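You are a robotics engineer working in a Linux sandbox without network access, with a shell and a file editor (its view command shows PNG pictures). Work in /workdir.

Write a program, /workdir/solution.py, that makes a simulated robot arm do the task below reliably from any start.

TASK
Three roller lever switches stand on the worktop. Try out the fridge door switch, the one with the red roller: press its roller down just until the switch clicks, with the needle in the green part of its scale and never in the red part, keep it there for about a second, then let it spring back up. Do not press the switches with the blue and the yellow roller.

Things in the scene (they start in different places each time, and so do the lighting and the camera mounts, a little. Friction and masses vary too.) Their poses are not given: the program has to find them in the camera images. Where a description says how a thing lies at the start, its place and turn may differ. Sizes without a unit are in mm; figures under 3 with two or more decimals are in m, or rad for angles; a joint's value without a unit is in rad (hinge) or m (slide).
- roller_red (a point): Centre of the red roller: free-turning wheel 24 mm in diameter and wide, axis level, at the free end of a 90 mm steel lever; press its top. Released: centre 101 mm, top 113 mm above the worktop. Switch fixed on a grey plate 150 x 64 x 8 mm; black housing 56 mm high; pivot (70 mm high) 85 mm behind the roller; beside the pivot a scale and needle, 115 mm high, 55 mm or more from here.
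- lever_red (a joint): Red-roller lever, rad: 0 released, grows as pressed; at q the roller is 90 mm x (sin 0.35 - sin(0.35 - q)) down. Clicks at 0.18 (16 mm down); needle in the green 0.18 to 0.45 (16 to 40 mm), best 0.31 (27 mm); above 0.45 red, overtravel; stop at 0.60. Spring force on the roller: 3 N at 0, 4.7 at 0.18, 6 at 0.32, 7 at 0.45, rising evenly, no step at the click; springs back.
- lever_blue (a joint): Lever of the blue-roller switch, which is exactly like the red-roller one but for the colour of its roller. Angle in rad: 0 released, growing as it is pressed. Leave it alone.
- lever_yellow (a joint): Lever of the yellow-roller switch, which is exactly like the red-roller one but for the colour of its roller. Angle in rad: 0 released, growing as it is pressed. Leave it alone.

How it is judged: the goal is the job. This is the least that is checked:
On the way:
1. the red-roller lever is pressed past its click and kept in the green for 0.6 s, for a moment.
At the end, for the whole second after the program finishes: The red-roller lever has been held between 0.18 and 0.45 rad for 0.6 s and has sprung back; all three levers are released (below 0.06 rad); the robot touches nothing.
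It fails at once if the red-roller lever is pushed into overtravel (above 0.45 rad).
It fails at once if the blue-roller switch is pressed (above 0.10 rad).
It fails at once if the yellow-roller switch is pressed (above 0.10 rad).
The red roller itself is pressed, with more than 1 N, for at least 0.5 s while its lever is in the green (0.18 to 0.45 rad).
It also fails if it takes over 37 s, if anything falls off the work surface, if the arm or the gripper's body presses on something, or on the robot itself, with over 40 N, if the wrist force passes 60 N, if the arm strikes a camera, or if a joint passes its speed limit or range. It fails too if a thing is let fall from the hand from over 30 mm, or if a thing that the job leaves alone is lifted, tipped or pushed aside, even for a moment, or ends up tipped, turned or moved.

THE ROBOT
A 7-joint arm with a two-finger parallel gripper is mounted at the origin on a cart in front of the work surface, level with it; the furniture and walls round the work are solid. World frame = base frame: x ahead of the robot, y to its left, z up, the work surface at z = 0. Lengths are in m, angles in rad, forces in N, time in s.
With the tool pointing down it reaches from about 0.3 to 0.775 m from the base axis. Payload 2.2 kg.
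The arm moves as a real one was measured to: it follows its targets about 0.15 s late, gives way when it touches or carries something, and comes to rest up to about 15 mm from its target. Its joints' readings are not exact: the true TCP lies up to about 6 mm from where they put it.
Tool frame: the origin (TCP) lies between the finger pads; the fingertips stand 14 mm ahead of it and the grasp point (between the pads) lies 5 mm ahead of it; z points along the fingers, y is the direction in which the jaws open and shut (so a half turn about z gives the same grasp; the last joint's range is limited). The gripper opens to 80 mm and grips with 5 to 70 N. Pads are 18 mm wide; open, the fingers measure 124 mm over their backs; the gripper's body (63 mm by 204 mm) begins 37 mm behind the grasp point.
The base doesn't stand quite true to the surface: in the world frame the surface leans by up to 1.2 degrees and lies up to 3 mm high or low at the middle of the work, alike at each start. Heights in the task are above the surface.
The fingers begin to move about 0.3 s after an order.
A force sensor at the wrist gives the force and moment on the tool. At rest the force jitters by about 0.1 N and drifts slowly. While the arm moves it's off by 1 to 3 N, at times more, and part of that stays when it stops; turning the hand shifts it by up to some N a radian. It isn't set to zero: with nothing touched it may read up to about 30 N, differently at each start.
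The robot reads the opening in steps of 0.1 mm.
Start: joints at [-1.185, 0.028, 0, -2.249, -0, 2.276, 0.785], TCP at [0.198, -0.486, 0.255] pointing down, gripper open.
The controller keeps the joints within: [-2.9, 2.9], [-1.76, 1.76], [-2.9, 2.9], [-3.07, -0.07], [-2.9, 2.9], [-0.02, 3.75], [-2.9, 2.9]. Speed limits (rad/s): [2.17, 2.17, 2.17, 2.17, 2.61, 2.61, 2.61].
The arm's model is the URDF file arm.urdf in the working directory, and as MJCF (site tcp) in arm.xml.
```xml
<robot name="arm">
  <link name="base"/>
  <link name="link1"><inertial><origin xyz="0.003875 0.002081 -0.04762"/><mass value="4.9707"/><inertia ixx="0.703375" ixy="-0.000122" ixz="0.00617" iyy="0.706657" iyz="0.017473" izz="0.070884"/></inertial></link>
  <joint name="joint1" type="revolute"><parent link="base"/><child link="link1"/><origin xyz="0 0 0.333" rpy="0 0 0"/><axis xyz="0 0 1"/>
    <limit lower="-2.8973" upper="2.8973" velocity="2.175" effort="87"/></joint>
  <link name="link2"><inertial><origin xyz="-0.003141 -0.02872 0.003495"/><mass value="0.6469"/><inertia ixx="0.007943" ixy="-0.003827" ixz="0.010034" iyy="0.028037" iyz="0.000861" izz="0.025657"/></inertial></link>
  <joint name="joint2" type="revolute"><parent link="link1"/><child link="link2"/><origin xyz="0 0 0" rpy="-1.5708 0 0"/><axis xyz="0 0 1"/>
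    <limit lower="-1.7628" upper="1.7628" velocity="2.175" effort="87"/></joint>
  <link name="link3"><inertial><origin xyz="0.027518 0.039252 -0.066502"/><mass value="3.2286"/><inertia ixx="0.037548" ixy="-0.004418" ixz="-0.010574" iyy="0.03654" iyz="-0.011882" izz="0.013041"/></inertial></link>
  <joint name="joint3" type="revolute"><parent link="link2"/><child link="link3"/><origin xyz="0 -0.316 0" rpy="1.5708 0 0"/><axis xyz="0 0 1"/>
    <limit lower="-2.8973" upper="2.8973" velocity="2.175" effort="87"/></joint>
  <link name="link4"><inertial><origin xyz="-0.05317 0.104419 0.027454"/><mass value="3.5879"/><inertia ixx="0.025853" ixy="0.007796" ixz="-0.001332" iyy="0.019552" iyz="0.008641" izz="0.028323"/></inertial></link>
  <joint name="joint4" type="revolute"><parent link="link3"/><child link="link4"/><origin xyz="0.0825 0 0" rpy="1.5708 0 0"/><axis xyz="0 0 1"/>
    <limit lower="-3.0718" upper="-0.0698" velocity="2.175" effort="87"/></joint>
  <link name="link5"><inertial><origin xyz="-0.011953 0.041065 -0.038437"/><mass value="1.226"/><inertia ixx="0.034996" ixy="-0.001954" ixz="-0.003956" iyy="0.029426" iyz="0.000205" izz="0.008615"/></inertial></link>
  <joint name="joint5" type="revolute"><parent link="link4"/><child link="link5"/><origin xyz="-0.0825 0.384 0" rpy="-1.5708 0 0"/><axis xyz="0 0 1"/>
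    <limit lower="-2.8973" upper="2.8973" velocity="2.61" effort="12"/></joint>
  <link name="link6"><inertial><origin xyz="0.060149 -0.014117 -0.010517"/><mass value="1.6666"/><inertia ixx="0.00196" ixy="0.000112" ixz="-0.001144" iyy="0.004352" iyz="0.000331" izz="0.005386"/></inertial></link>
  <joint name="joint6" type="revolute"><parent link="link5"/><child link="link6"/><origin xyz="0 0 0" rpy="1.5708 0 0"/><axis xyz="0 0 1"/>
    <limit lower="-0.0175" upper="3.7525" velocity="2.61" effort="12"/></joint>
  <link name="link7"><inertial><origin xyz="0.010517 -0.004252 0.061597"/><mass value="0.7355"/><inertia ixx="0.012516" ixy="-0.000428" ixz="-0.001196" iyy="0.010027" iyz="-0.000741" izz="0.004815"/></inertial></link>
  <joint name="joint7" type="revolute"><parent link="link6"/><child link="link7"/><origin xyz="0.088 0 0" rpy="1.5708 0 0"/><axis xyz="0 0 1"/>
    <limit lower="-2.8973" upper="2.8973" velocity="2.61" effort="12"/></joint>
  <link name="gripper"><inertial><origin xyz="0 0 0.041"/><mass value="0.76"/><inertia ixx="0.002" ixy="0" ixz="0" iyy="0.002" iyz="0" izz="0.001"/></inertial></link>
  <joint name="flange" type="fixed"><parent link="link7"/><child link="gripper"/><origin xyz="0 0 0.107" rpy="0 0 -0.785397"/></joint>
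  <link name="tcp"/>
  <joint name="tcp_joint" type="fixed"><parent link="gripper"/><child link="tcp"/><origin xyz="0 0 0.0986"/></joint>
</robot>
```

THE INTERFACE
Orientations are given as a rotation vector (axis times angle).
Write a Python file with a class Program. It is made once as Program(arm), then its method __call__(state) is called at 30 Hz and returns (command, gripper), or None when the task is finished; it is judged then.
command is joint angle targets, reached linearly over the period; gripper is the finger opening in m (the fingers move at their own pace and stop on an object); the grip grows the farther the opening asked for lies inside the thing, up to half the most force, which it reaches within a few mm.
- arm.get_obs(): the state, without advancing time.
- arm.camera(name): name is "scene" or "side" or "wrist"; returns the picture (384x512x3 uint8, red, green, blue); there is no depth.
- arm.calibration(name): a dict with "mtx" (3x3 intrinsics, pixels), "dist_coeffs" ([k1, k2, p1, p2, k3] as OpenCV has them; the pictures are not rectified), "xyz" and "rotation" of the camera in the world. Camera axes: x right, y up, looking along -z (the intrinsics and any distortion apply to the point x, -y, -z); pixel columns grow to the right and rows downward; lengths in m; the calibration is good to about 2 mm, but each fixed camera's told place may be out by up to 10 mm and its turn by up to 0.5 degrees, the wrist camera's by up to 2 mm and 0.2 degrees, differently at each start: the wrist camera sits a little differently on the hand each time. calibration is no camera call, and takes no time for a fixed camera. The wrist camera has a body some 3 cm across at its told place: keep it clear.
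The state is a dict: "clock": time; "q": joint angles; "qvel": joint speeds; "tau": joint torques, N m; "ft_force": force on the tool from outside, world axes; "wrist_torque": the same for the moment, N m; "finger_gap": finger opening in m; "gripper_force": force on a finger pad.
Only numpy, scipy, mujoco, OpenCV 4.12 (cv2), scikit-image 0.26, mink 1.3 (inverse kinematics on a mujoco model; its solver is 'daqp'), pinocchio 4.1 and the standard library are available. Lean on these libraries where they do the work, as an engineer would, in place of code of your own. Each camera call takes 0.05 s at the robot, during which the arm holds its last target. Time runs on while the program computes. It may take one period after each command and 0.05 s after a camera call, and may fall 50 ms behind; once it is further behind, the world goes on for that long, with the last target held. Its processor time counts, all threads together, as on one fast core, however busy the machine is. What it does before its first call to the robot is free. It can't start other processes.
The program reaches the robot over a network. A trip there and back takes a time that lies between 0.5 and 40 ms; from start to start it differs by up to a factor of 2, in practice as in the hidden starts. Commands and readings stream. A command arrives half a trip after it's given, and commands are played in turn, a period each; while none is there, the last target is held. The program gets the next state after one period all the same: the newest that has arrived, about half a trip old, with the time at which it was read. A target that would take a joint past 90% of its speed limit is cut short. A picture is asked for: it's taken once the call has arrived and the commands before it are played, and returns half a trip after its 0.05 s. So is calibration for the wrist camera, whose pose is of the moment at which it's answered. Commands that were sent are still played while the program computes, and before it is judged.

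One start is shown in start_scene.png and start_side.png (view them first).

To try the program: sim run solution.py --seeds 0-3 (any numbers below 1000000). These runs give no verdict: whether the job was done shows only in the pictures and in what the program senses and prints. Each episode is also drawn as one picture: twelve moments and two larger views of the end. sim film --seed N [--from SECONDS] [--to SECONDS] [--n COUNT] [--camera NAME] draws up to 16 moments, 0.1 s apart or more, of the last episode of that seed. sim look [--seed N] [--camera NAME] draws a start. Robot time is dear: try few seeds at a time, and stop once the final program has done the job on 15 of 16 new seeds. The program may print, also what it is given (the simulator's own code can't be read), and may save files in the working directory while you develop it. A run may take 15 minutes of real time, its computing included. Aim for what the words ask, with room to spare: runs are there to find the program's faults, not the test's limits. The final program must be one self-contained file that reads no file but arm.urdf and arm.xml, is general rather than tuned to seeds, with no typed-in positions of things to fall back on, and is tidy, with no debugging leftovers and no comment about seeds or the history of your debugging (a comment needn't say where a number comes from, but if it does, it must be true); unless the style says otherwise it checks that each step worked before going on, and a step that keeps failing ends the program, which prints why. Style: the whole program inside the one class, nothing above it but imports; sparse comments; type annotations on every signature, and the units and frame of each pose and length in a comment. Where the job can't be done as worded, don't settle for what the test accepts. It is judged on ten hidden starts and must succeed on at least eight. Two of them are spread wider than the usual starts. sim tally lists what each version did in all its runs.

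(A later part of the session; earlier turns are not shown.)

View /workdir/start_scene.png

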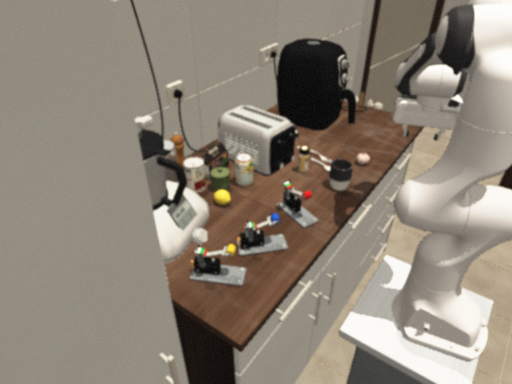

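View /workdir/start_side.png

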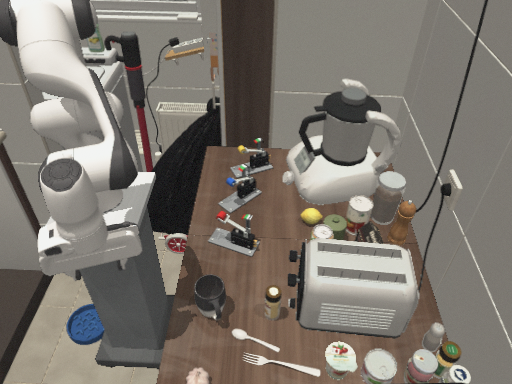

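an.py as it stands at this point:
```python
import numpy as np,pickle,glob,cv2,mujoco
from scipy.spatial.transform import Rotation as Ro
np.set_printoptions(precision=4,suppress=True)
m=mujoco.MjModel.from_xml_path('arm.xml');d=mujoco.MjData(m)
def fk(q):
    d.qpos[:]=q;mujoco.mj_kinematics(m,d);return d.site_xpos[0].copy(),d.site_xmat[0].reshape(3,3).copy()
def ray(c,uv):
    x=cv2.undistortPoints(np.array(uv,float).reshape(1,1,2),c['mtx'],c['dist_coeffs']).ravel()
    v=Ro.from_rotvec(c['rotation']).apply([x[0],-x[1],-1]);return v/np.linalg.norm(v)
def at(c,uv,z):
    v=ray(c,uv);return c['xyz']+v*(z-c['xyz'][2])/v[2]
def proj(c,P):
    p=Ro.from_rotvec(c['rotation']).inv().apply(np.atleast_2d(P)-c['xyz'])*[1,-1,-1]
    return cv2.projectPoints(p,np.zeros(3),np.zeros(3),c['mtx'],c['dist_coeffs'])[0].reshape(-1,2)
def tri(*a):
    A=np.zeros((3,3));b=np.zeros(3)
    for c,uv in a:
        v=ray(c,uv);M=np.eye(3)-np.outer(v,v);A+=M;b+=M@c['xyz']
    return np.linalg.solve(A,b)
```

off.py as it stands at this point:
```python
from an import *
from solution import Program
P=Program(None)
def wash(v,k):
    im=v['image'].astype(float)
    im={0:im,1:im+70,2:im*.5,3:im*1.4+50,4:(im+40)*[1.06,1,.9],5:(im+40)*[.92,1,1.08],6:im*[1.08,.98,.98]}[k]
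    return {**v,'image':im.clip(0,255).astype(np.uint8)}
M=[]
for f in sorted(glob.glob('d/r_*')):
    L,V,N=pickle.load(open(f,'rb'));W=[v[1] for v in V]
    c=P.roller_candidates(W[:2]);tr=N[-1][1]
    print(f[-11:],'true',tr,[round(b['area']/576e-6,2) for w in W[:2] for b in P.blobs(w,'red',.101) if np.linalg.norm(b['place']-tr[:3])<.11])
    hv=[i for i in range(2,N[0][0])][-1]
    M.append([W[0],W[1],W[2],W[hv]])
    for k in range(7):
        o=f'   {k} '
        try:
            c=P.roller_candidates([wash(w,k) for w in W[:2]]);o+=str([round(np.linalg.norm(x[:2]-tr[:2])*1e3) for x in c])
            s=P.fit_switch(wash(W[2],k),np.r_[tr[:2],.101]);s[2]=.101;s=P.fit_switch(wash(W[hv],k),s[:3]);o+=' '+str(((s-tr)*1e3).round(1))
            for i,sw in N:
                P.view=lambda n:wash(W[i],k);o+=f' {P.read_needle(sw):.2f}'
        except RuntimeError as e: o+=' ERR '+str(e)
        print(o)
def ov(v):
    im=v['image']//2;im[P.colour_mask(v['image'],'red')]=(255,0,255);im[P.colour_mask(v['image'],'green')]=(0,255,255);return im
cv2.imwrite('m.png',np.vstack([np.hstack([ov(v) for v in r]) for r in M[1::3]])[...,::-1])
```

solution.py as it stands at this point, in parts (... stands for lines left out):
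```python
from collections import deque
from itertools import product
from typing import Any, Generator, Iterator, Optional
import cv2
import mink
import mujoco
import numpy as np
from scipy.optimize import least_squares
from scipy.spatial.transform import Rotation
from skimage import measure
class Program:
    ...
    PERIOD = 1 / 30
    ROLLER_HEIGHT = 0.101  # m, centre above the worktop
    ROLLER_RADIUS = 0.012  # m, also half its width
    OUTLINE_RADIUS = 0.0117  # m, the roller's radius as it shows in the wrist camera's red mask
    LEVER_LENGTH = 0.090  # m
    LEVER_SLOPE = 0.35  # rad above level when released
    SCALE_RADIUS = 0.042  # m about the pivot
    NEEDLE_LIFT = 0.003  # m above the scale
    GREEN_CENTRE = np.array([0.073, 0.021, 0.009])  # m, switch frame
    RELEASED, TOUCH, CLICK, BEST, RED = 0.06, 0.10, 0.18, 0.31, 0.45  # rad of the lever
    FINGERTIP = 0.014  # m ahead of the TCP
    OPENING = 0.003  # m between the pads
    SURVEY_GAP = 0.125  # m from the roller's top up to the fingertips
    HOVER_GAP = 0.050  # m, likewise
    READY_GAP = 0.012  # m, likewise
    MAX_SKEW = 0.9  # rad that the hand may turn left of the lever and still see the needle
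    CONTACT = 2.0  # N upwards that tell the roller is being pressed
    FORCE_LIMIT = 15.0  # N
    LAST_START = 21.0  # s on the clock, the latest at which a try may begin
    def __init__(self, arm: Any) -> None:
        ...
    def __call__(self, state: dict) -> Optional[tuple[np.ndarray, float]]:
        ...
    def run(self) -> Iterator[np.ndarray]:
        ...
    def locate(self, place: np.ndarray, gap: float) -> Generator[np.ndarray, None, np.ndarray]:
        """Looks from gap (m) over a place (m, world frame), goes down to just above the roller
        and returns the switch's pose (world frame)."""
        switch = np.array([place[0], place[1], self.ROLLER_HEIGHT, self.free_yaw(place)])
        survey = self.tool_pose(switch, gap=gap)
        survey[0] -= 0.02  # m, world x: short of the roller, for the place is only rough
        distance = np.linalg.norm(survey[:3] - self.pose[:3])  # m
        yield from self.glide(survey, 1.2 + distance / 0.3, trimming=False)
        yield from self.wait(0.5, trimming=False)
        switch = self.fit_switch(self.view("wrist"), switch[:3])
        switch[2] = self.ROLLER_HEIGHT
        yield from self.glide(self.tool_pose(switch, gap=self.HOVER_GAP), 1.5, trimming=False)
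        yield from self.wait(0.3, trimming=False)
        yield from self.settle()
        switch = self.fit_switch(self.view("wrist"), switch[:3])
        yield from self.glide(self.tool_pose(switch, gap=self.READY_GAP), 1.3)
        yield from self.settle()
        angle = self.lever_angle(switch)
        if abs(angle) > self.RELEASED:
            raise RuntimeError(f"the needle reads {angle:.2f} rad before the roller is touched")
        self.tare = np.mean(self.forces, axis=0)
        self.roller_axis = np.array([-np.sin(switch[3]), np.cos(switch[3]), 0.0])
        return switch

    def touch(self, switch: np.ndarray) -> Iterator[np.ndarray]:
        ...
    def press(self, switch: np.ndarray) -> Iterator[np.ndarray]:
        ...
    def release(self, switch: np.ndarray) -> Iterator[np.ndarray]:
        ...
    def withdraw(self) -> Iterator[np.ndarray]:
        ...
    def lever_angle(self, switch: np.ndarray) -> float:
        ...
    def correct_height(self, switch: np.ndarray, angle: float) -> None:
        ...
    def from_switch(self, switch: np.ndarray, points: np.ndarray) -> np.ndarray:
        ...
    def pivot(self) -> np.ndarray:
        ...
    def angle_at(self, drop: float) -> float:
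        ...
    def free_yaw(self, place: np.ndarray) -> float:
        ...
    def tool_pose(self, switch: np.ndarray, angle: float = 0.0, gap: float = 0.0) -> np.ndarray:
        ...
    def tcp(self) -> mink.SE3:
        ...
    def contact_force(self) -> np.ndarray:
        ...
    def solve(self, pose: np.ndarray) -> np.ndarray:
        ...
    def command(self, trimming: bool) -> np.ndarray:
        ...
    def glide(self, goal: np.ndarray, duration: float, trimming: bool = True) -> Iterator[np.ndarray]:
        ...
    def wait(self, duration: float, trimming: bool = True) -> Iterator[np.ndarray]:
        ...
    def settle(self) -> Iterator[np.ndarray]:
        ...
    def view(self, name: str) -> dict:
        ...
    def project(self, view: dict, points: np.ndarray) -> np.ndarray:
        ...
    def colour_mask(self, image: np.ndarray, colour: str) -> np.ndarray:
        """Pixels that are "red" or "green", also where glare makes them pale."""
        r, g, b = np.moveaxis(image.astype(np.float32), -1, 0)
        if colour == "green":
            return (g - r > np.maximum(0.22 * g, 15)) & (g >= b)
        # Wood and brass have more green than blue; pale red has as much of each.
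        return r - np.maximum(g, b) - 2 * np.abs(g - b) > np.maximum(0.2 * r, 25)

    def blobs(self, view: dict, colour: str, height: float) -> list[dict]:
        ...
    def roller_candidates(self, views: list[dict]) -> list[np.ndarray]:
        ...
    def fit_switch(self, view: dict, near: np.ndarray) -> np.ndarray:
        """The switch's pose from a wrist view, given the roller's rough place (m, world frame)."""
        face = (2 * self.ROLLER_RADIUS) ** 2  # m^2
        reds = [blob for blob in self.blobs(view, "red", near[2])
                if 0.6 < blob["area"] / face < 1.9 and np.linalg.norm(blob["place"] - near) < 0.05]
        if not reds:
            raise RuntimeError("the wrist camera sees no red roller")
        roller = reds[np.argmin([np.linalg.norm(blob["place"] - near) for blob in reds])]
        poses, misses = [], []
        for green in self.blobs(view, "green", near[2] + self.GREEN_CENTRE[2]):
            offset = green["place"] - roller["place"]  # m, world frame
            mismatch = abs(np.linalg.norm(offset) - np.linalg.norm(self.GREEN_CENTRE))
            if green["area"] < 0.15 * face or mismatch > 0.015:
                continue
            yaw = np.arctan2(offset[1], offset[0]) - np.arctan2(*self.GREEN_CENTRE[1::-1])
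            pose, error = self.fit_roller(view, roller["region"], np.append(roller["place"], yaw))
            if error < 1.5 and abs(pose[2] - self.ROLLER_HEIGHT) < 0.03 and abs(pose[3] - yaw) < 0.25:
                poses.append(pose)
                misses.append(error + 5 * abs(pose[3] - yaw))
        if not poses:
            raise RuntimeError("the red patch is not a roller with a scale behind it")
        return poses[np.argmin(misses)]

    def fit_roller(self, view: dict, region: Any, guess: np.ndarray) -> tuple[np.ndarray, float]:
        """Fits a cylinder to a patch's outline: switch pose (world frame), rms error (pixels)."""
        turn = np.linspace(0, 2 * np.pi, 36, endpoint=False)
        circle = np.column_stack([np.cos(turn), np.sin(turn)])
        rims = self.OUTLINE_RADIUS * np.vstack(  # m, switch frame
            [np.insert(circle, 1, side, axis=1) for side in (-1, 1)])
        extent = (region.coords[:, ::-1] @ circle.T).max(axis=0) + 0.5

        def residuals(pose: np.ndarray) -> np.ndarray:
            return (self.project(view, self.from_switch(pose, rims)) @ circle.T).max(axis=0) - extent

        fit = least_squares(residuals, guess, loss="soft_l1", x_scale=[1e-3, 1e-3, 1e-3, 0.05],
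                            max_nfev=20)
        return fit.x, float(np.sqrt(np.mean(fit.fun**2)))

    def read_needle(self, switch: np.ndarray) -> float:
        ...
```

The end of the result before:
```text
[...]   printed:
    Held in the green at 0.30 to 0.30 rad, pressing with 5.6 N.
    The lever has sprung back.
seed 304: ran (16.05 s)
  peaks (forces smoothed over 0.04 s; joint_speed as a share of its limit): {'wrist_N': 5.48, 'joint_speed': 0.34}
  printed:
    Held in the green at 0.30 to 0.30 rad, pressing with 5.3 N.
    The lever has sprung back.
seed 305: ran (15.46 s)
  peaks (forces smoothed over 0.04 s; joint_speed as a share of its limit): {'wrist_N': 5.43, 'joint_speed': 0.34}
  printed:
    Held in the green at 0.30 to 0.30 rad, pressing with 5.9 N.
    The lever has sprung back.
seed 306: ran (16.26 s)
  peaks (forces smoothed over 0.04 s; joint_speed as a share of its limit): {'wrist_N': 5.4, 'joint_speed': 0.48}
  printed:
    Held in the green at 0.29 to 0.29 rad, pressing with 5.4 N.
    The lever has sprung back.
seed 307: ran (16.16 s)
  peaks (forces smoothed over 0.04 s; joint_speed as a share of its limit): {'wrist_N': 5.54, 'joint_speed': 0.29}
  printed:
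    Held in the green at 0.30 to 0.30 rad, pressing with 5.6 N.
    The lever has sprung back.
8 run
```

```bash
cd /workdir; cat solution.py > probe.py; cat >> probe.py <<'E'
import pickle
Base=Program
class Program(Base):
    stop=False; V=[]
    def __call__(s,st):
        return None if s.stop else Base.__call__(s,st)
    def fit_switch(s,v,near):
        s.V.append((v,near.copy()));pickle.dump(s.V,open('d/v301.pkl','wb')); s.stop=True
        r=Base.fit_switch(s,v,near); s.stop=len(s.V)>1; return r
E
sim run probe.py --seeds 301; python -c "
from an import *
from solution import Program
P=Program(None);R=[];f=P.fit_roller
def spy(*a):
    r=f(*a);print('fit',a[2],r);return r
P.fit_roller=spy
for v,near in pickle.load(open('d/v301.pkl','rb')):
  im=v['image'];print(near)
  for c in ('red','green'): print(c,[(b['place'],round(b['area']/576e-6,2)) for b in P.blobs(v,c,.101) if b['area']>2e-5])
  try: P.fit_switch(v,near)
  except RuntimeError as e: print(e)
  R.append(np.hstack([im,np.dstack([P.colour_mask(im,'red'),P.colour_mask(im,'green'),0*im[...,0]]).astype(np.uint8)*255]))
cv2.imwrite('m.png',cv2.resize(np.vstack(R),None,fx=2,fy=2)[...,::-1])"
```

View /workdir/m.png

```text
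seed 301: ran (6.87 s)
  peaks (forces smoothed over 0.04 s; joint_speed as a share of its limit): {'wrist_N': 0.71, 'joint_speed': 0.48}
  printed:
    Try 1 failed: the red patch is not a roller with a scale behind it.
seed 301 drawn, picture: /workdir/pics/film_48_301.png
1 run
[ 0.3955 -0.3426  0.101 ]
red [(array([ 0.4339, -0.2919,  0.101 ]), np.float64(0.25)), (array([ 0.398 , -0.3489,  0.101 ]), np.float64(1.09)), (array([ 0.2838, -0.0491,  0.101 ]), np.float64(0.62))]
green [(array([ 0.4408, -0.2848,  0.101 ]), np.float64(0.37))]
fit [ 0.398  -0.3489  0.101   0.6763] (array([ 0.3984, -0.3495,  0.1016,  0.7025]), 0.37030741490952895)
[ 0.3984 -0.3495  0.101 ]
red [(array([ 0.434 , -0.2912,  0.101 ]), np.float64(0.21)), (array([ 0.3987, -0.3505,  0.101 ]), np.float64(1.22))]
green [(array([ 0.4405, -0.2849,  0.101 ]), np.float64(0.35))]
fit [ 0.3987 -0.3505  0.101   0.7015] (array([ 0.4077, -0.3457,  0.1232,  0.6347]), 3.45288847131673)
the red patch is not a roller with a scale behind it
```

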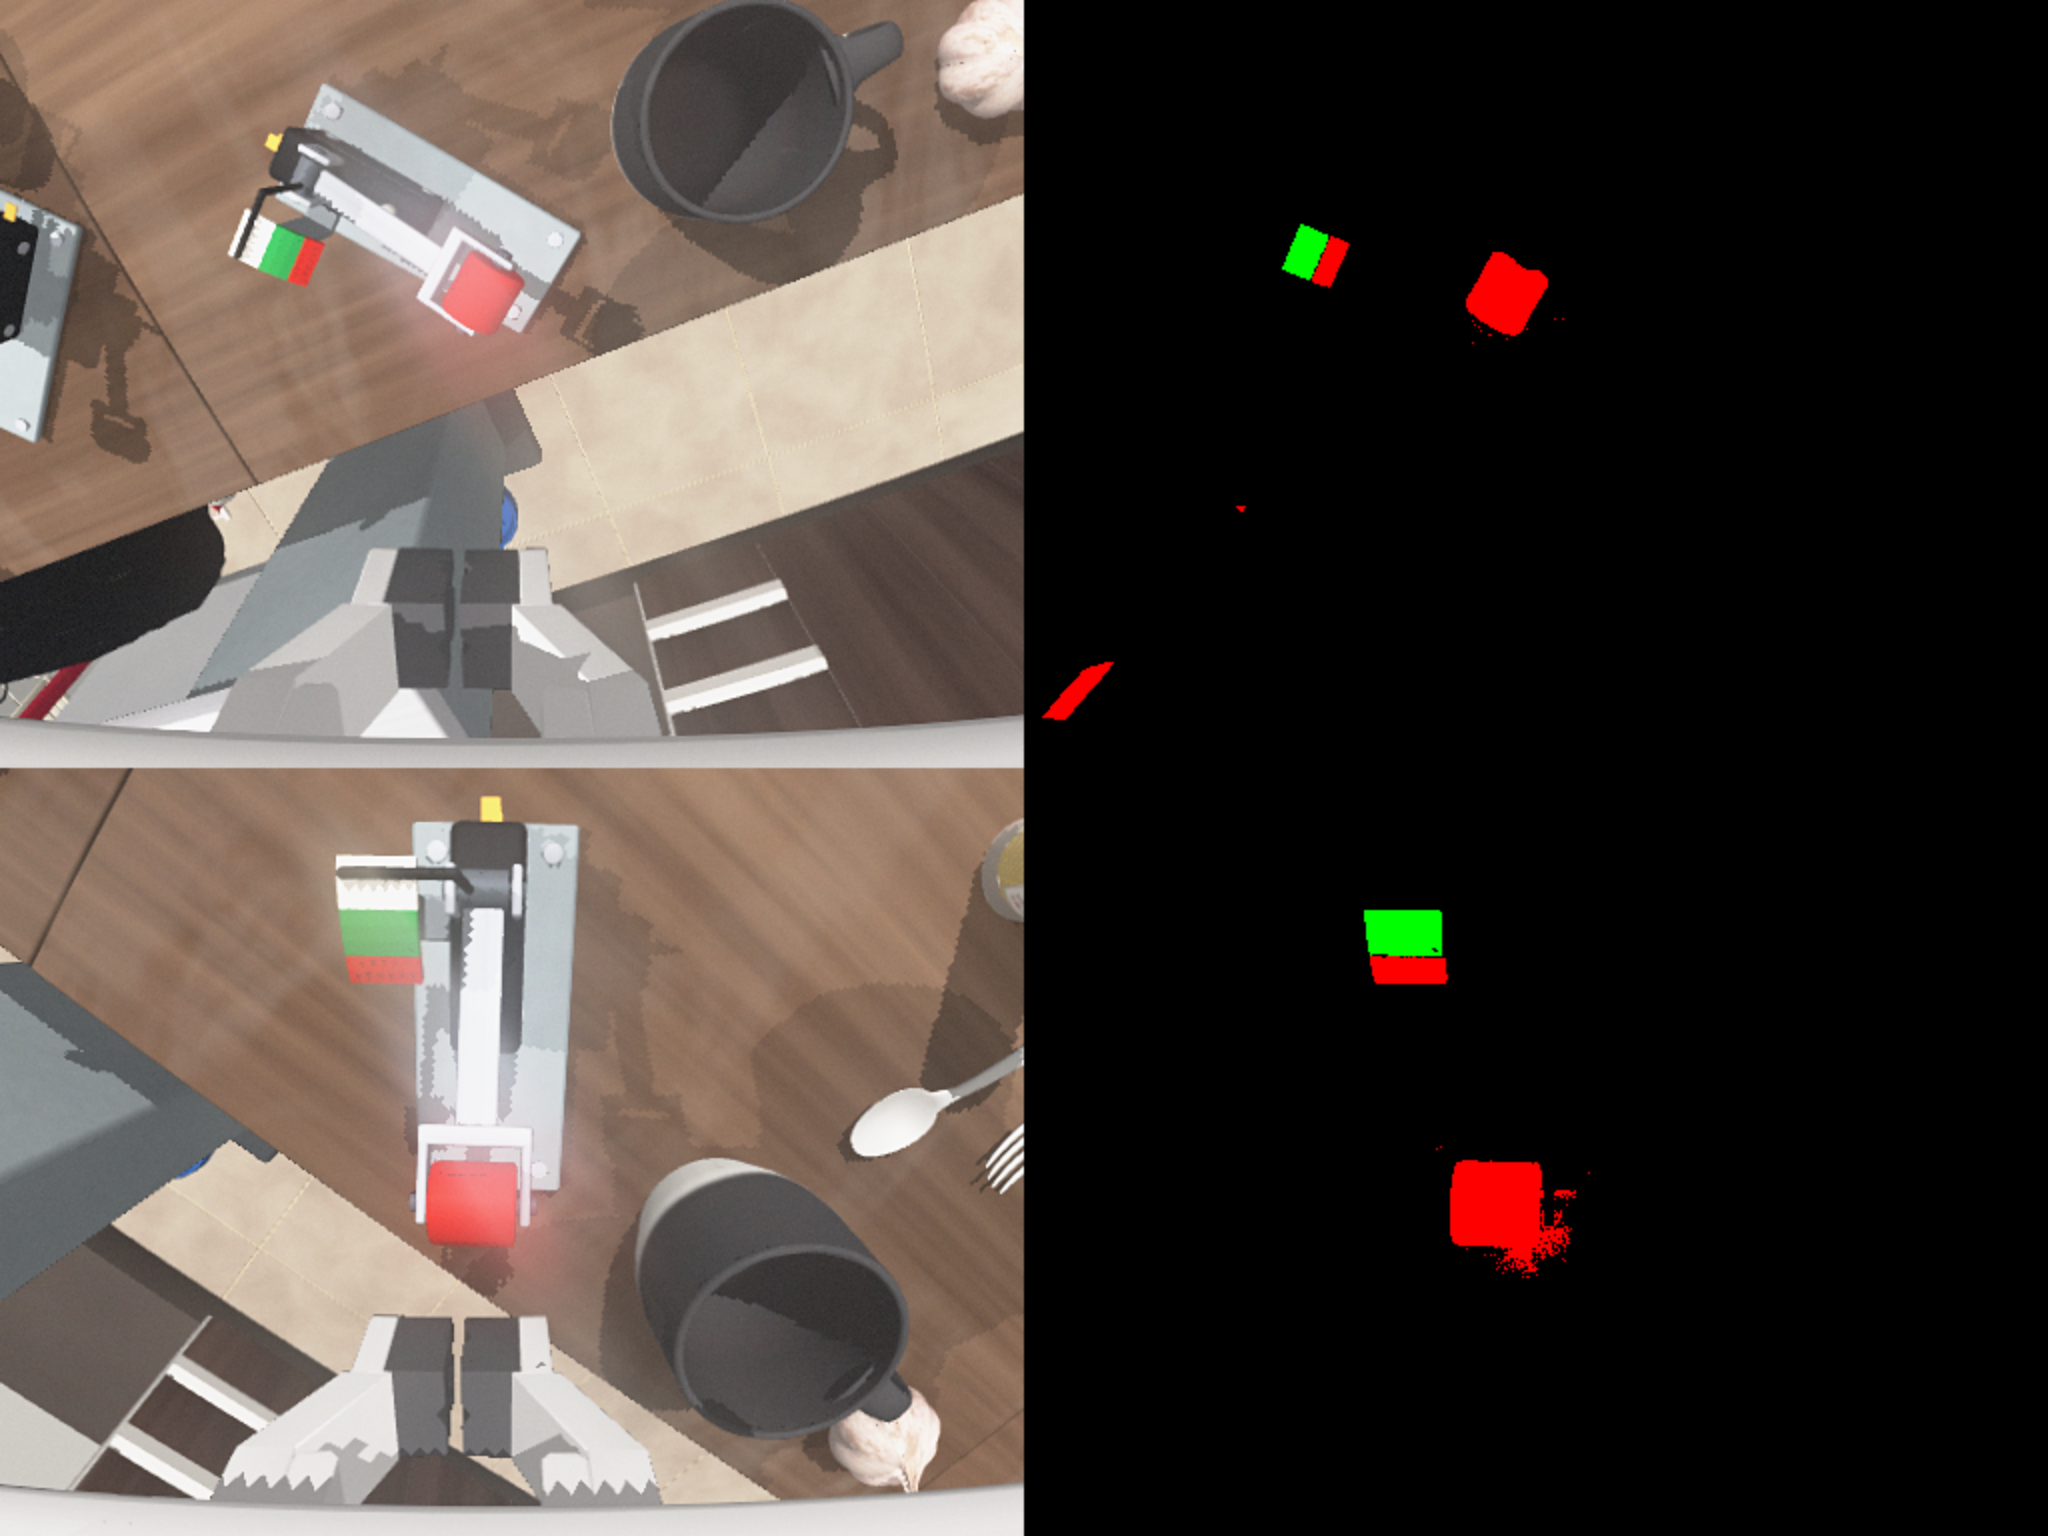

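```bash
cd /workdir; python - <<'E'
s=open('solution.py').read()
def rep(a,b):
    global s
    assert s.count(a)==1,a
    s=s.replace(a,b)
rep("0.22 * g","0.16 * g")
rep('''0.6 < blob["area"] / face < 1.9''','''0.6 < blob["area"] / face < 3.0''')
rep('''            pose, error = self.fit_roller(view, roller["region"], np.append(roller["place"], yaw))
            if error < 1.5 and abs(pose[2] - self.ROLLER_HEIGHT) < 0.03 and abs(pose[3] - yaw) < 0.25:
                poses.append(pose)
                misses.append(error + 5 * abs(pose[3] - yaw))
''','''            for pixels in self.cores(view, roller["region"]):
                pose, error = self.fit_roller(view, pixels, np.append(roller["place"], yaw))
                twist = abs(pose[3] - yaw)
                if error < 1.2 and twist < 0.25 and abs(pose[2] - self.ROLLER_HEIGHT) < 0.02:
                    poses.append(pose)
                    misses.append(error + 2 * twist)
''')
rep('''    def fit_roller(self, view: dict, region: Any, guess: np.ndarray) -> tuple[np.ndarray, float]:
        """Fits a cylinder to a patch's outline: switch pose (world frame), rms error (pixels)."""
''','''    def cores(self, view: dict, region: Any) -> Iterator[np.ndarray]:
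        """A red patch's pixels (column, row) at rising levels of redness, to shed any halo."""
        patch = view["image"][region.slice].astype(float)
        redness = (patch[..., 0] - patch[..., 1:].max(axis=2)) * region.image
        full = np.percentile(redness[region.image], 75)
        for share in (0.35, 0.5, 0.65):
            labels = measure.label(redness > share * full, connectivity=1)
            largest = np.argmax(np.bincount(labels[labels > 0]))
            yield (np.argwhere(labels == largest) + region.bbox[:2])[:, ::-1]

    def fit_roller(self, view: dict, pixels: np.ndarray, guess: np.ndarray) -> tuple[np.ndarray, float]:
        """Fits a cylinder to the pixels' outline: switch pose (world frame), rms error (pixels)."""
''')
rep("(region.coords[:, ::-1] @ circle.T)","(pixels @ circle.T)")
rep('''        switch = self.fit_switch(self.view("wrist"), switch[:3])
        switch[2] = self.ROLLER_HEIGHT
        yield from self.glide(self.tool_pose(switch, gap=self.HOVER_GAP), 1.5, trimming=False)
        yield from self.wait(0.3, trimming=False)
        yield from self.settle()
        switch = self.fit_switch(self.view("wrist"), switch[:3])
''','''        switch = self.fit_switch(self.view("wrist"), switch[:3])
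        switch[2] = (switch[2] + self.ROLLER_HEIGHT) / 2  # from afar, the fitted height is rough
        yield from self.glide(self.tool_pose(switch, gap=self.HOVER_GAP), 1.5, trimming=False)
        yield from self.wait(0.3, trimming=False)
        yield from self.settle()
        try:
            switch = self.fit_switch(self.view("wrist"), switch[:3])
        except RuntimeError as error:
            print(f"Keeping the first look, as from close up {error}.")
''')
rep("0.0117","0.0116")
open('solution.py','w').write(s)
E
cat > off2.py <<'E'
exec(open('off.py').read().split('M=[]')[0])
import time
for v,near in pickle.load(open('d/v301.pkl','rb')):
  for k in range(7):
    try: t=time.time();print(k,P.fit_switch(wash(v,k),near),round(time.time()-t,3))
    except RuntimeError as e: print(k,e)
for f in sorted(glob.glob('d/r_*')):
    L,V,N=pickle.load(open(f,'rb'));W=[v[1] for v in V];tr=N[-1][1];hv=N[0][0]-1;o=f[-11:]
    for i in (2,hv):
        z=[]
        for k in range(7):
            try: z.append((P.fit_switch(wash(W[i],k),np.r_[tr[:2],.101])-tr)[2]*1e3)
            except RuntimeError: z.append(np.nan)
        o+='  '+str(np.round(z,1))
    print(o)
E
python off2.py; awk 'length>105' solution.py
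```

```text
0 [ 0.3983 -0.3494  0.1015  0.6957] 0.242
1 [ 0.3965 -0.3488  0.0955  0.6128] 0.126
2 [ 0.3982 -0.3493  0.101   0.6758] 0.095
3 the wrist camera sees no red roller
4 the red patch is not a roller with a scale behind it
5 the wrist camera sees no red roller
6 [ 0.3981 -0.3492  0.1006  0.6796] 0.128
0 [ 0.3994 -0.3483  0.1013  0.6696] 0.145
1 the red patch is not a roller with a scale behind it
2 [ 0.3994 -0.3483  0.1013  0.6696] 0.116
3 the wrist camera sees no red roller
4 [ 0.3979 -0.349   0.0987  0.6433] 0.145
5 the red patch is not a roller with a scale behind it
6 [ 0.3998 -0.348   0.1023  0.6685] 0.149
192.521.pkl  [1. 1. 1. 1. 1. 1. 1.]  [ 0.3  0.3  0.3  0.6  0.4 -0.2  0.7]
193.336.pkl  [-1.1 -0.2 -2.1 -1.1 -4.  -2.4  0.6]  [-1.2 -2.  -1.4 -0.6 -2.  -1.3 -0.8]
194.335.pkl  [ 1.4  1.3 -1.3  0.9  0.2 -2.6  1. ]  [1.4 1.4 1.4 2.4 1.9 0.9 0.7]
292.488.pkl  [ 0.7 -0.6 -0.6  0.2 -0.4 -3.2  0.6]  [0.8 0.8 0.8 1.1 0.8 0.7 1.4]
292.853.pkl  [1.5 1.4 0.6 0.4 0.6 1.  0.6]  [-2.5  0.4 -0.3  0.2 -2.5 -2.5 -2.5]
293.746.pkl  [ 3.  -4.   1.1  3.   1.8 -0.2  3. ]  [2.1 2.1 1.6 1.9 2.  0.6 2.4]
298.184.pkl  [ 0.7  3.2  0.7  3.8  2.8 -2.1  1. ]  [ 1.   1.  -0.3  1.7 -0.1  1.7  1.8]
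335.581.pkl  [ 0.6  0.6  0.6  1.8  0.8 -0.1  0.8]  [0.8 1.2 0.8 2.  1.2 0.7 0.9]
651.062.pkl  [-1.5  0.9 -1.5  1.4  0.7  0.5  0.9]  [-1.9 -1.8 -1.9 -0.4 -1.9 -0.2 -1.9]
657.051.pkl  [ 1.1  1.1  1.1 -2.8  0.8 -2.8  1.8]  [ 0.   0.2  0.   2.   0.1 -0.2  0.1]
663.178.pkl  [3.2 3.2 2.9 5.1 3.4 0.4 3.4]  [0.9 2.2 0.9 0.8 1.3 1.6 0.9]
777.366.pkl  [ -9.2  -9.4 -14.   -9.8 -10.1 -10.5 -12.6]  [-7.5 -8.3 -7.4 -8.4 -8.2 -8.1 -6.3]
896.598.pkl  [-1.7 -1.9 -6.5 -2.3 -2.6 -3.  -5.1]  [ 0.  -0.8  0.1 -1.  -0.7 -0.6  1.2]
480.512.pkl  [-0.3 -0.4 -1.2 -2.  -1.3 -1.5 -2.5]  [ 1.1  nan -1.3  nan  0.7  nan  1.7]
929.636.pkl  [-0.6 -0.  -0.6 -1.2 -0.4 -2.6 -0. ]  [-1.1 -1.1 -1.7 -1.7 -2.1 -1.1 -1. ]
981.577.pkl  [-1.8 -2.2 -1.8  1.6  0.9 -3.6 -0.9]  [ 0.8  1.  -2.7  1.3 -2.7 -2.7  1. ]
```

```bash
cd /workdir; sed -i 's/2 \* np.abs(g - b)/2 * np.maximum(g - b, 0)/; s/# Wood and brass have more green than blue; pale red has as much of each./# Wood and brass have more green than blue; pale red has not./' solution.py; python off2.py | head -14;  python off.py > o3.txt; grep ERR o3.txt; awk '/^   [0-6]/{print $2}' o3.txt | tr -d '[],' | sort -n | tail -1; sim run solution.py --seeds 301,400-407 | grep -v drawn
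```

```text
0 [ 0.3983 -0.3494  0.1015  0.6957] 0.204
1 [ 0.3975 -0.3493  0.0988  0.6262] 0.078
2 [ 0.3982 -0.3493  0.101   0.6758] 0.063
3 the wrist camera sees no red roller
4 the red patch is not a roller with a scale behind it
5 [ 0.3979 -0.3492  0.0997  0.6757] 0.09
6 [ 0.3981 -0.3492  0.1006  0.6796] 0.098
0 [ 0.3994 -0.3483  0.1013  0.6696] 0.126
1 the red patch is not a roller with a scale behind it
2 [ 0.3994 -0.3483  0.1013  0.6696] 0.086
3 the wrist camera sees no red roller
4 [ 0.3979 -0.349   0.0987  0.6433] 0.104
5 [ 0.399  -0.3484  0.1009  0.665 ] 0.083
6 [ 0.3987 -0.3486  0.0994  0.6641] 0.119
   3 [4] ERR the wrist camera sees no red roller
   5 [4] ERR the red patch is not a roller with a scale behind it
   1 [8] [ 0.2  0.  -1.1 -6.8] ERR the needle cannot be made out
   3 [9] [-0.1 -0.  -1.7 -5.8] ERR the needle cannot be made out
   4 [7] [ -0.3  -0.   -2.1 -10. ] ERR the needle cannot be made out
   5 [8] [ 0.  -0.1 -1.1 -4.7] ERR the needle cannot be made out
19
seed 301: ran (15.72 s)
  peaks (forces smoothed over 0.04 s; joint_speed as a share of its limit): {'wrist_N': 7.22, 'joint_speed': 0.47}
  printed:
    Held in the green at 0.30 to 0.30 rad, pressing with 5.5 N.
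    The lever has sprung back.
seed 400: ran (15.22 s)
  peaks (forces smoothed over 0.04 s; joint_speed as a share of its limit): {'wrist_N': 6.76, 'joint_speed': 0.24}
  printed:
    Held in the green at 0.29 to 0.29 rad, pressing with 5.3 N.
    The lever has sprung back.
seed 401: ran (16.82 s)
  peaks (forces smoothed over 0.04 s; joint_speed as a share of its limit): {'wrist_N': 6.57, 'joint_speed': 0.44}
  printed:
    Held in the green at 0.31 to 0.31 rad, pressing with 5.5 N.
    The lever has sprung back.
seed 402: ran (16.59 s)
  peaks (forces smoothed over 0.04 s; joint_speed as a share of its limit): {'wrist_N': 5.49, 'joint_speed': 0.36}
  printed:
    Held in the green at 0.31 to 0.31 rad, pressing with 5.8 N.
    The lever has sprung back.
seed 403: ran (14.69 s)
  peaks (forces smoothed over 0.04 s; joint_speed as a share of its limit): {'wrist_N': 6.65, 'joint_speed': 0.2}
  printed:
    Held in the green at 0.30 to 0.30 rad, pressing with 5.6 N.
    The lever has sprung back.
seed 404: ran (16.39 s)
  peaks (forces smoothed over 0.04 s; joint_speed as a share of its limit): {'wrist_N': 6.9, 'joint_speed': 0.35}
  printed:
    Held in the green at 0.30 to 0.30 rad, pressing with 5.2 N.
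    The lever has sprung back.
seed 405: ran (15.19 s)
  peaks (forces smoothed over 0.04 s; joint_speed as a share of its limit): {'wrist_N': 5.52, 'joint_speed': 0.23}
  printed:
    Held in the green at 0.30 to 0.30 rad, pressing with 5.6 N.
    The lever has sprung back.
seed 406: ran (16.32 s)
  peaks (forces smoothed over 0.04 s; joint_speed as a share of its limit): {'wrist_N': 6.6, 'joint_speed': 0.56}
  printed:
    Held in the green at 0.30 to 0.30 rad, pressing with 5.2 N.
    The lever has sprung back.
seed 407: ran (17.42 s)
  peaks (forces smoothed over 0.04 s; joint_speed as a share of its limit): {'wrist_N': 6.61, 'joint_speed': 0.49}
  printed:
    Held in the green at 0.30 to 0.30 rad, pressing with 5.7 N.
    The lever has sprung back.
9 run
```

```bash
cd /workdir; sim run solution.py --seeds 408-415 | grep -v drawn; sim tally; sim film --seed 407 --from 10 --to 16.5 --n 16 --camera wrist
```

```text
seed 408: ran (16.56 s)
  peaks (forces smoothed over 0.04 s; joint_speed as a share of its limit): {'wrist_N': 7.29, 'joint_speed': 0.55}
  printed:
    Held in the green at 0.31 to 0.31 rad, pressing with 5.5 N.
    The lever has sprung back.
seed 409: ran (16.66 s)
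  peaks (forces smoothed over 0.04 s; joint_speed as a share of its limit): {'wrist_N': 6.75, 'joint_speed': 0.33}
  printed:
    Held in the green at 0.30 to 0.30 rad, pressing with 5.4 N.
    The lever has sprung back.
seed 410: ran (15.56 s)
  peaks (forces smoothed over 0.04 s; joint_speed as a share of its limit): {'wrist_N': 5.49, 'joint_speed': 0.3}
  printed:
    Held in the green at 0.30 to 0.30 rad, pressing with 5.5 N.
    The lever has sprung back.
seed 411: ran (17.06 s)
  peaks (forces smoothed over 0.04 s; joint_speed as a share of its limit): {'wrist_N': 5.53, 'joint_speed': 0.51}
  printed:
    Held in the green at 0.29 to 0.30 rad, pressing with 5.3 N.
    The lever has sprung back.
seed 412: ran (16.31 s)
  peaks (forces smoothed over 0.04 s; joint_speed as a share of its limit): {'wrist_N': 6.68, 'joint_speed': 0.35}
  printed:
    Held in the green at 0.30 to 0.31 rad, pressing with 5.5 N.
    The lever has sprung back.
seed 413: ran (15.65 s)
  peaks (forces smoothed over 0.04 s; joint_speed as a share of its limit): {'wrist_N': 5.52, 'joint_speed': 0.35}
  printed:
    Held in the green at 0.30 to 0.30 rad, pressing with 5.6 N.
    The lever has sprung back.
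seed 414: ran (15.05 s)
  peaks (forces smoothed over 0.04 s; joint_speed as a share of its limit): {'wrist_N': 5.47, 'joint_speed': 0.24}
  printed:
    Held in the green at 0.29 to 0.30 rad, pressing with 5.6 N.
    The lever has sprung back.
seed 415: ran (15.79 s)
  peaks (forces smoothed over 0.04 s; joint_speed as a share of its limit): {'wrist_N': 5.53, 'joint_speed': 0.31}
  printed:
    Held in the green at 0.30 to 0.30 rad, pressing with 5.5 N.
    The lever has sprung back.
8 run
versions 1-6: 16 runs
version 7, dev.py: 1 runs, on seeds 14; peak wrist force 5 N, highest fall 0 mm, largest shift of a thing to be left alone 0 mm
version 8, solution.py: 8 runs, on seeds 100-107; peak wrist force 7 N, highest fall 0 mm, largest shift of a thing to be left alone 0 mm
version 9, probe.py: 1 runs, on seeds 106; peak wrist force 0 N, highest fall 0 mm, largest shift of a thing to be left alone 0 mm
version 10, probe.py: 1 runs, on seeds 106; peak wrist force 1 N, highest fall 0 mm, largest shift of a thing to be left alone 0 mm
version 11, dev.py: 1 runs, on seeds 106; peak wrist force 6 N, highest fall 0 mm, largest shift of a thing to be left alone 0 mm
version 12, solution.py: 8 runs, on seeds 200-207; peak wrist force 7 N, highest fall 0 mm, largest shift of a thing to be left alone 0 mm
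version 13, probe.py: 1 runs, on seeds 201; peak wrist force 1 N, highest fall 0 mm, largest shift of a thing to be left alone 0 mm
version 14, dev.py: 1 runs, on seeds 201; peak wrist force 6 N, highest fall 0 mm, largest shift of a thing to be left alone 0 mm
version 15, dev.py: 1 runs, on seeds 202; peak wrist force 6 N, highest fall 0 mm, largest shift of a thing to be left alone 0 mm
version 16, solution.py: 8 runs, on seeds 300-307; peak wrist force 7 N, highest fall 0 mm, largest shift of a thing to be left alone 0 mm
version 17, probe.py: 1 runs, on seeds 301; peak wrist force 1 N, highest fall 0 mm, largest shift of a thing to be left alone 0 mm
version 18, solution.py as it stands: 17 runs, on seeds 301,400-415; peak wrist force 7 N, highest fall 0 mm, largest shift of a thing to be left alone 0 mm
picture: /workdir/pics/part_1_407.png
```

View /workdir/pics/part_1_407.png

```bash
cd /workdir; python - <<'E'
import cv2,glob,numpy as np
I=[]
for s in range(400,416):
    im=cv2.imread(glob.glob(f'pics/film_*_{s}.png')[0]);I.append(np.hstack([cv2.resize(im[675:,:600],(300,225)),im[450:675,340:540]]))
cv2.imwrite('m.png',np.vstack([np.hstack(I[i:i+4]) for i in range(0,16,4)]))
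E
sed -n 20,135p solution.py; rm -rf keep.py probe.py dev.py dbg.py fit.py fit2.py off.py off2.py show.py an.py wrap.txt o*.txt d __pycache__; ls
```

View /workdir/m.png

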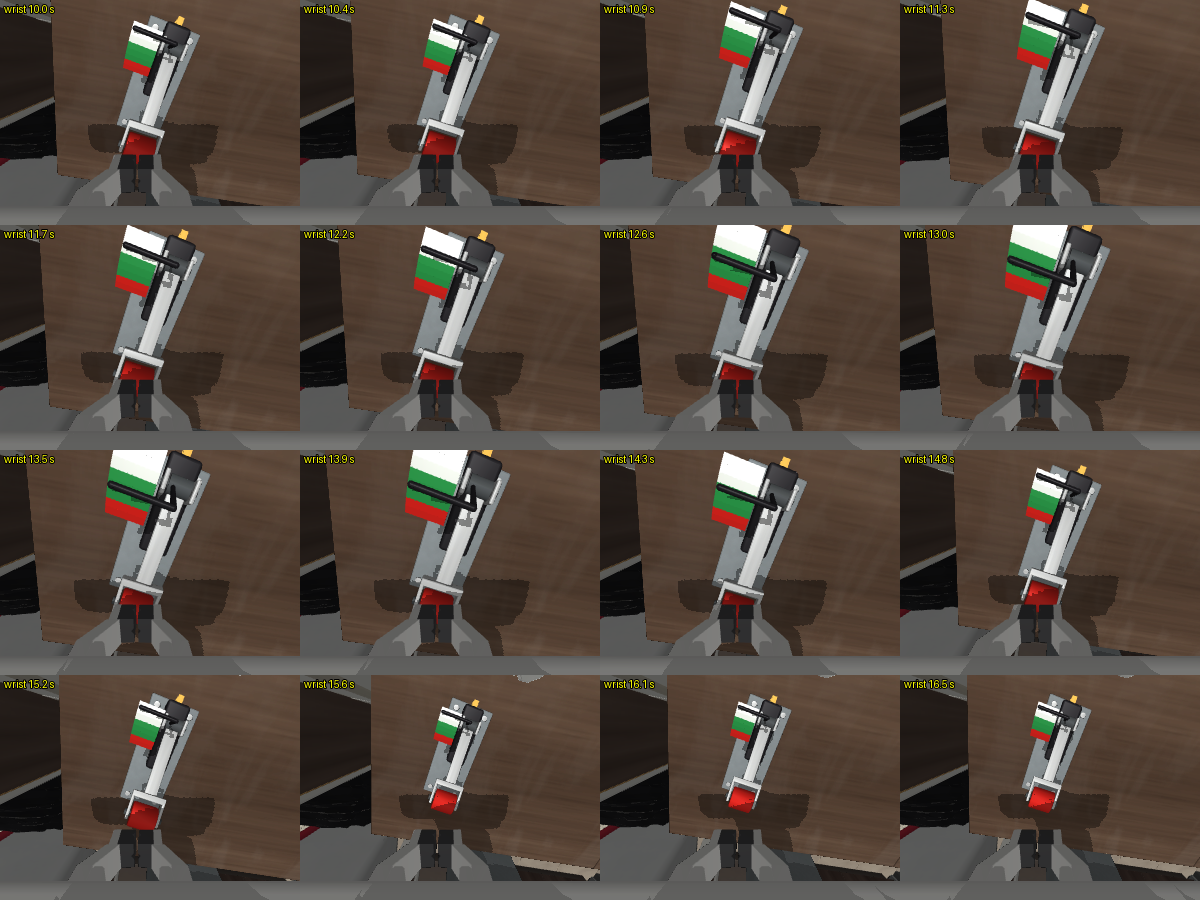

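```text
    A view is a camera's calibration (pose in the world frame) with its picture under "image".
    """

    PERIOD = 1 / 30
    ROLLER_HEIGHT = 0.101  # m, centre above the worktop
    ROLLER_RADIUS = 0.012  # m, also half its width
    OUTLINE_RADIUS = 0.0116  # m, the roller's radius as it shows in the wrist camera's red mask
    LEVER_LENGTH = 0.090  # m
    LEVER_SLOPE = 0.35  # rad above level when released
    SCALE_RADIUS = 0.042  # m about the pivot
    NEEDLE_LIFT = 0.003  # m above the scale
    GREEN_CENTRE = np.array([0.073, 0.021, 0.009])  # m, switch frame
    RELEASED, TOUCH, CLICK, BEST, RED = 0.06, 0.10, 0.18, 0.31, 0.45  # rad of the lever
    FINGERTIP = 0.014  # m ahead of the TCP
    OPENING = 0.003  # m between the pads
    SURVEY_GAP = 0.125  # m from the roller's top up to the fingertips
    HOVER_GAP = 0.050  # m, likewise
    READY_GAP = 0.012  # m, likewise
    MAX_SKEW = 0.9  # rad that the hand may turn left of the lever and still see the needle
    CONTACT = 2.0  # N upwards that tell the roller is being pressed
    FORCE_LIMIT = 15.0  # N
    LAST_START = 21.0  # s on the clock, the latest at which a try may begin

    def __init__(self, arm: Any) -> None:
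        self.arm = arm
        model = mujoco.MjModel.from_xml_path("arm.xml")
        self.kinematics = mink.Configuration(model)
        self.limits = [mink.ConfigurationLimit(model)]
        self.tool_task = mink.FrameTask("tcp", "site", position_cost=1.0, orientation_cost=1.0)
        self.elbow_task = mink.PostureTask(model, cost=[0, 0, 0.05, 0, 0, 0, 0])
        self.elbow_task.set_target(np.zeros(7))
        self.state: dict = {}
        self.pose = np.zeros(4)  # wanted TCP pose, world frame
        self.joints = np.zeros(7)  # rad, wanted joint angles
        self.trim = np.zeros(7)  # rad, added to the targets against friction and sag
        self.history: deque = deque(maxlen=8)  # wanted joint angles over the arm's lag
        self.forces: deque = deque(maxlen=5)  # N, world frame
        self.tare = np.zeros(3)  # N, world frame
        self.guarded = True
        self.roller_axis = np.zeros(3)  # unit vector, world frame, once the switch is found
        self.steps = self.run()

    def __call__(self, state: dict) -> Optional[tuple[np.ndarray, float]]:
        self.state = state
        self.forces.append(state["ft_force"])
        command = next(self.steps, None)
        return None if command is None else (command, self.OPENING)

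    # The job

    def run(self) -> Iterator[np.ndarray]:
        self.joints = np.array(self.state["q"])
        self.tare = np.array(self.state["ft_force"])
        tcp = self.tcp()
        self.pose = np.append(tcp.translation(), tcp.rotation().compute_yaw_radians())
        places: list[np.ndarray] = []  # m, world frame
        for attempt in range(3):
            try:
                places = places or self.roller_candidates([self.view("scene"), self.view("side")])
                if not places:
                    raise RuntimeError("the fixed cameras see no red roller")
                # A place goes to the back of the queue until the wrist camera confirms it.
                places.append(places.pop(0))
                switch = yield from self.locate(places[-1], self.SURVEY_GAP + 0.025 * attempt)
                places = [switch[:3].copy()]
                yield from self.touch(switch)
                yield from self.press(switch)
                yield from self.release(switch)
                return
            except RuntimeError as error:
                print(f"Try {attempt + 1} failed: {error}.")
            yield from self.withdraw()
            if self.state["clock"] > self.LAST_START:
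                break
        print("Giving up: the red switch could not be tried out.")

    def locate(self, place: np.ndarray, gap: float) -> Generator[np.ndarray, None, np.ndarray]:
        """Looks from gap (m) over a place (m, world frame), goes down to just above the roller
        and returns the switch's pose (world frame)."""
        switch = np.array([place[0], place[1], self.ROLLER_HEIGHT, self.free_yaw(place)])
        survey = self.tool_pose(switch, gap=gap)
        survey[0] -= 0.02  # m, world x: short of the roller, for the place is only rough
        distance = np.linalg.norm(survey[:3] - self.pose[:3])  # m
        yield from self.glide(survey, 1.2 + distance / 0.3, trimming=False)
        yield from self.wait(0.5, trimming=False)
        switch = self.fit_switch(self.view("wrist"), switch[:3])
        switch[2] = (switch[2] + self.ROLLER_HEIGHT) / 2  # from afar, the fitted height is rough
        yield from self.glide(self.tool_pose(switch, gap=self.HOVER_GAP), 1.5, trimming=False)
        yield from self.wait(0.3, trimming=False)
        yield from self.settle()
        try:
            switch = self.fit_switch(self.view("wrist"), switch[:3])
        except RuntimeError as error:
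            print(f"Keeping the first look, as from close up {error}.")
        yield from self.glide(self.tool_pose(switch, gap=self.READY_GAP), 1.3)
        yield from self.settle()
        angle = self.lever_angle(switch)
        if abs(angle) > self.RELEASED:
            raise RuntimeError(f"the needle reads {angle:.2f} rad before the roller is touched")
        self.tare = np.mean(self.forces, axis=0)
        self.roller_axis = np.array([-np.sin(switch[3]), np.cos(switch[3]), 0.0])
        return switch

    def touch(self, switch: np.ndarray) -> Iterator[np.ndarray]:
        """Moves the lever short of its click and corrects the switch's height (world frame)."""
        for _ in range(3):
            yield from self.glide(self.tool_pose(switch, angle=self.TOUCH), 1.0)
            yield from self.wait(0.7)
            angle = self.lever_angle(switch)
            if angle > self.TOUCH / 2:
                self.correct_height(switch, angle)
                return
            switch[2] -= 0.005  # m
        raise RuntimeError("the fingertips do not move the lever")

    def press(self, switch: np.ndarray) -> Iterator[np.ndarray]:
arm.urdf
arm.xml
m.png
pics
solution.py
start_scene.png
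start_side.png
```

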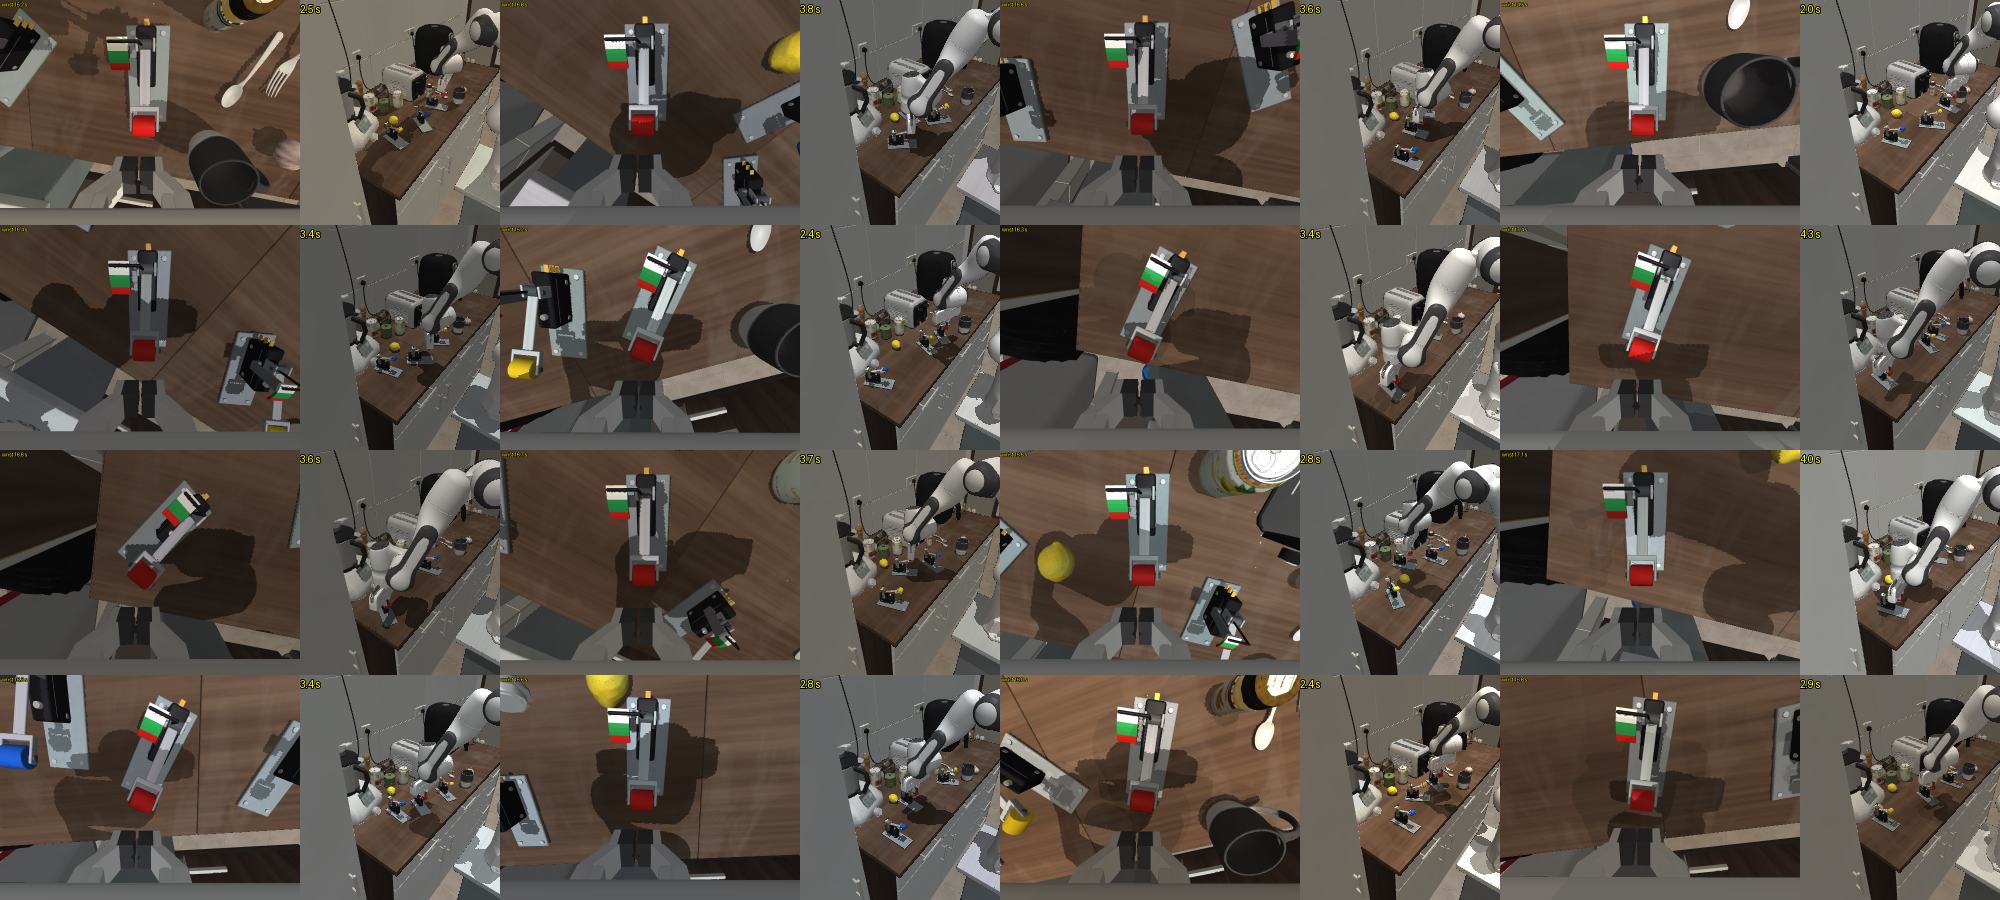

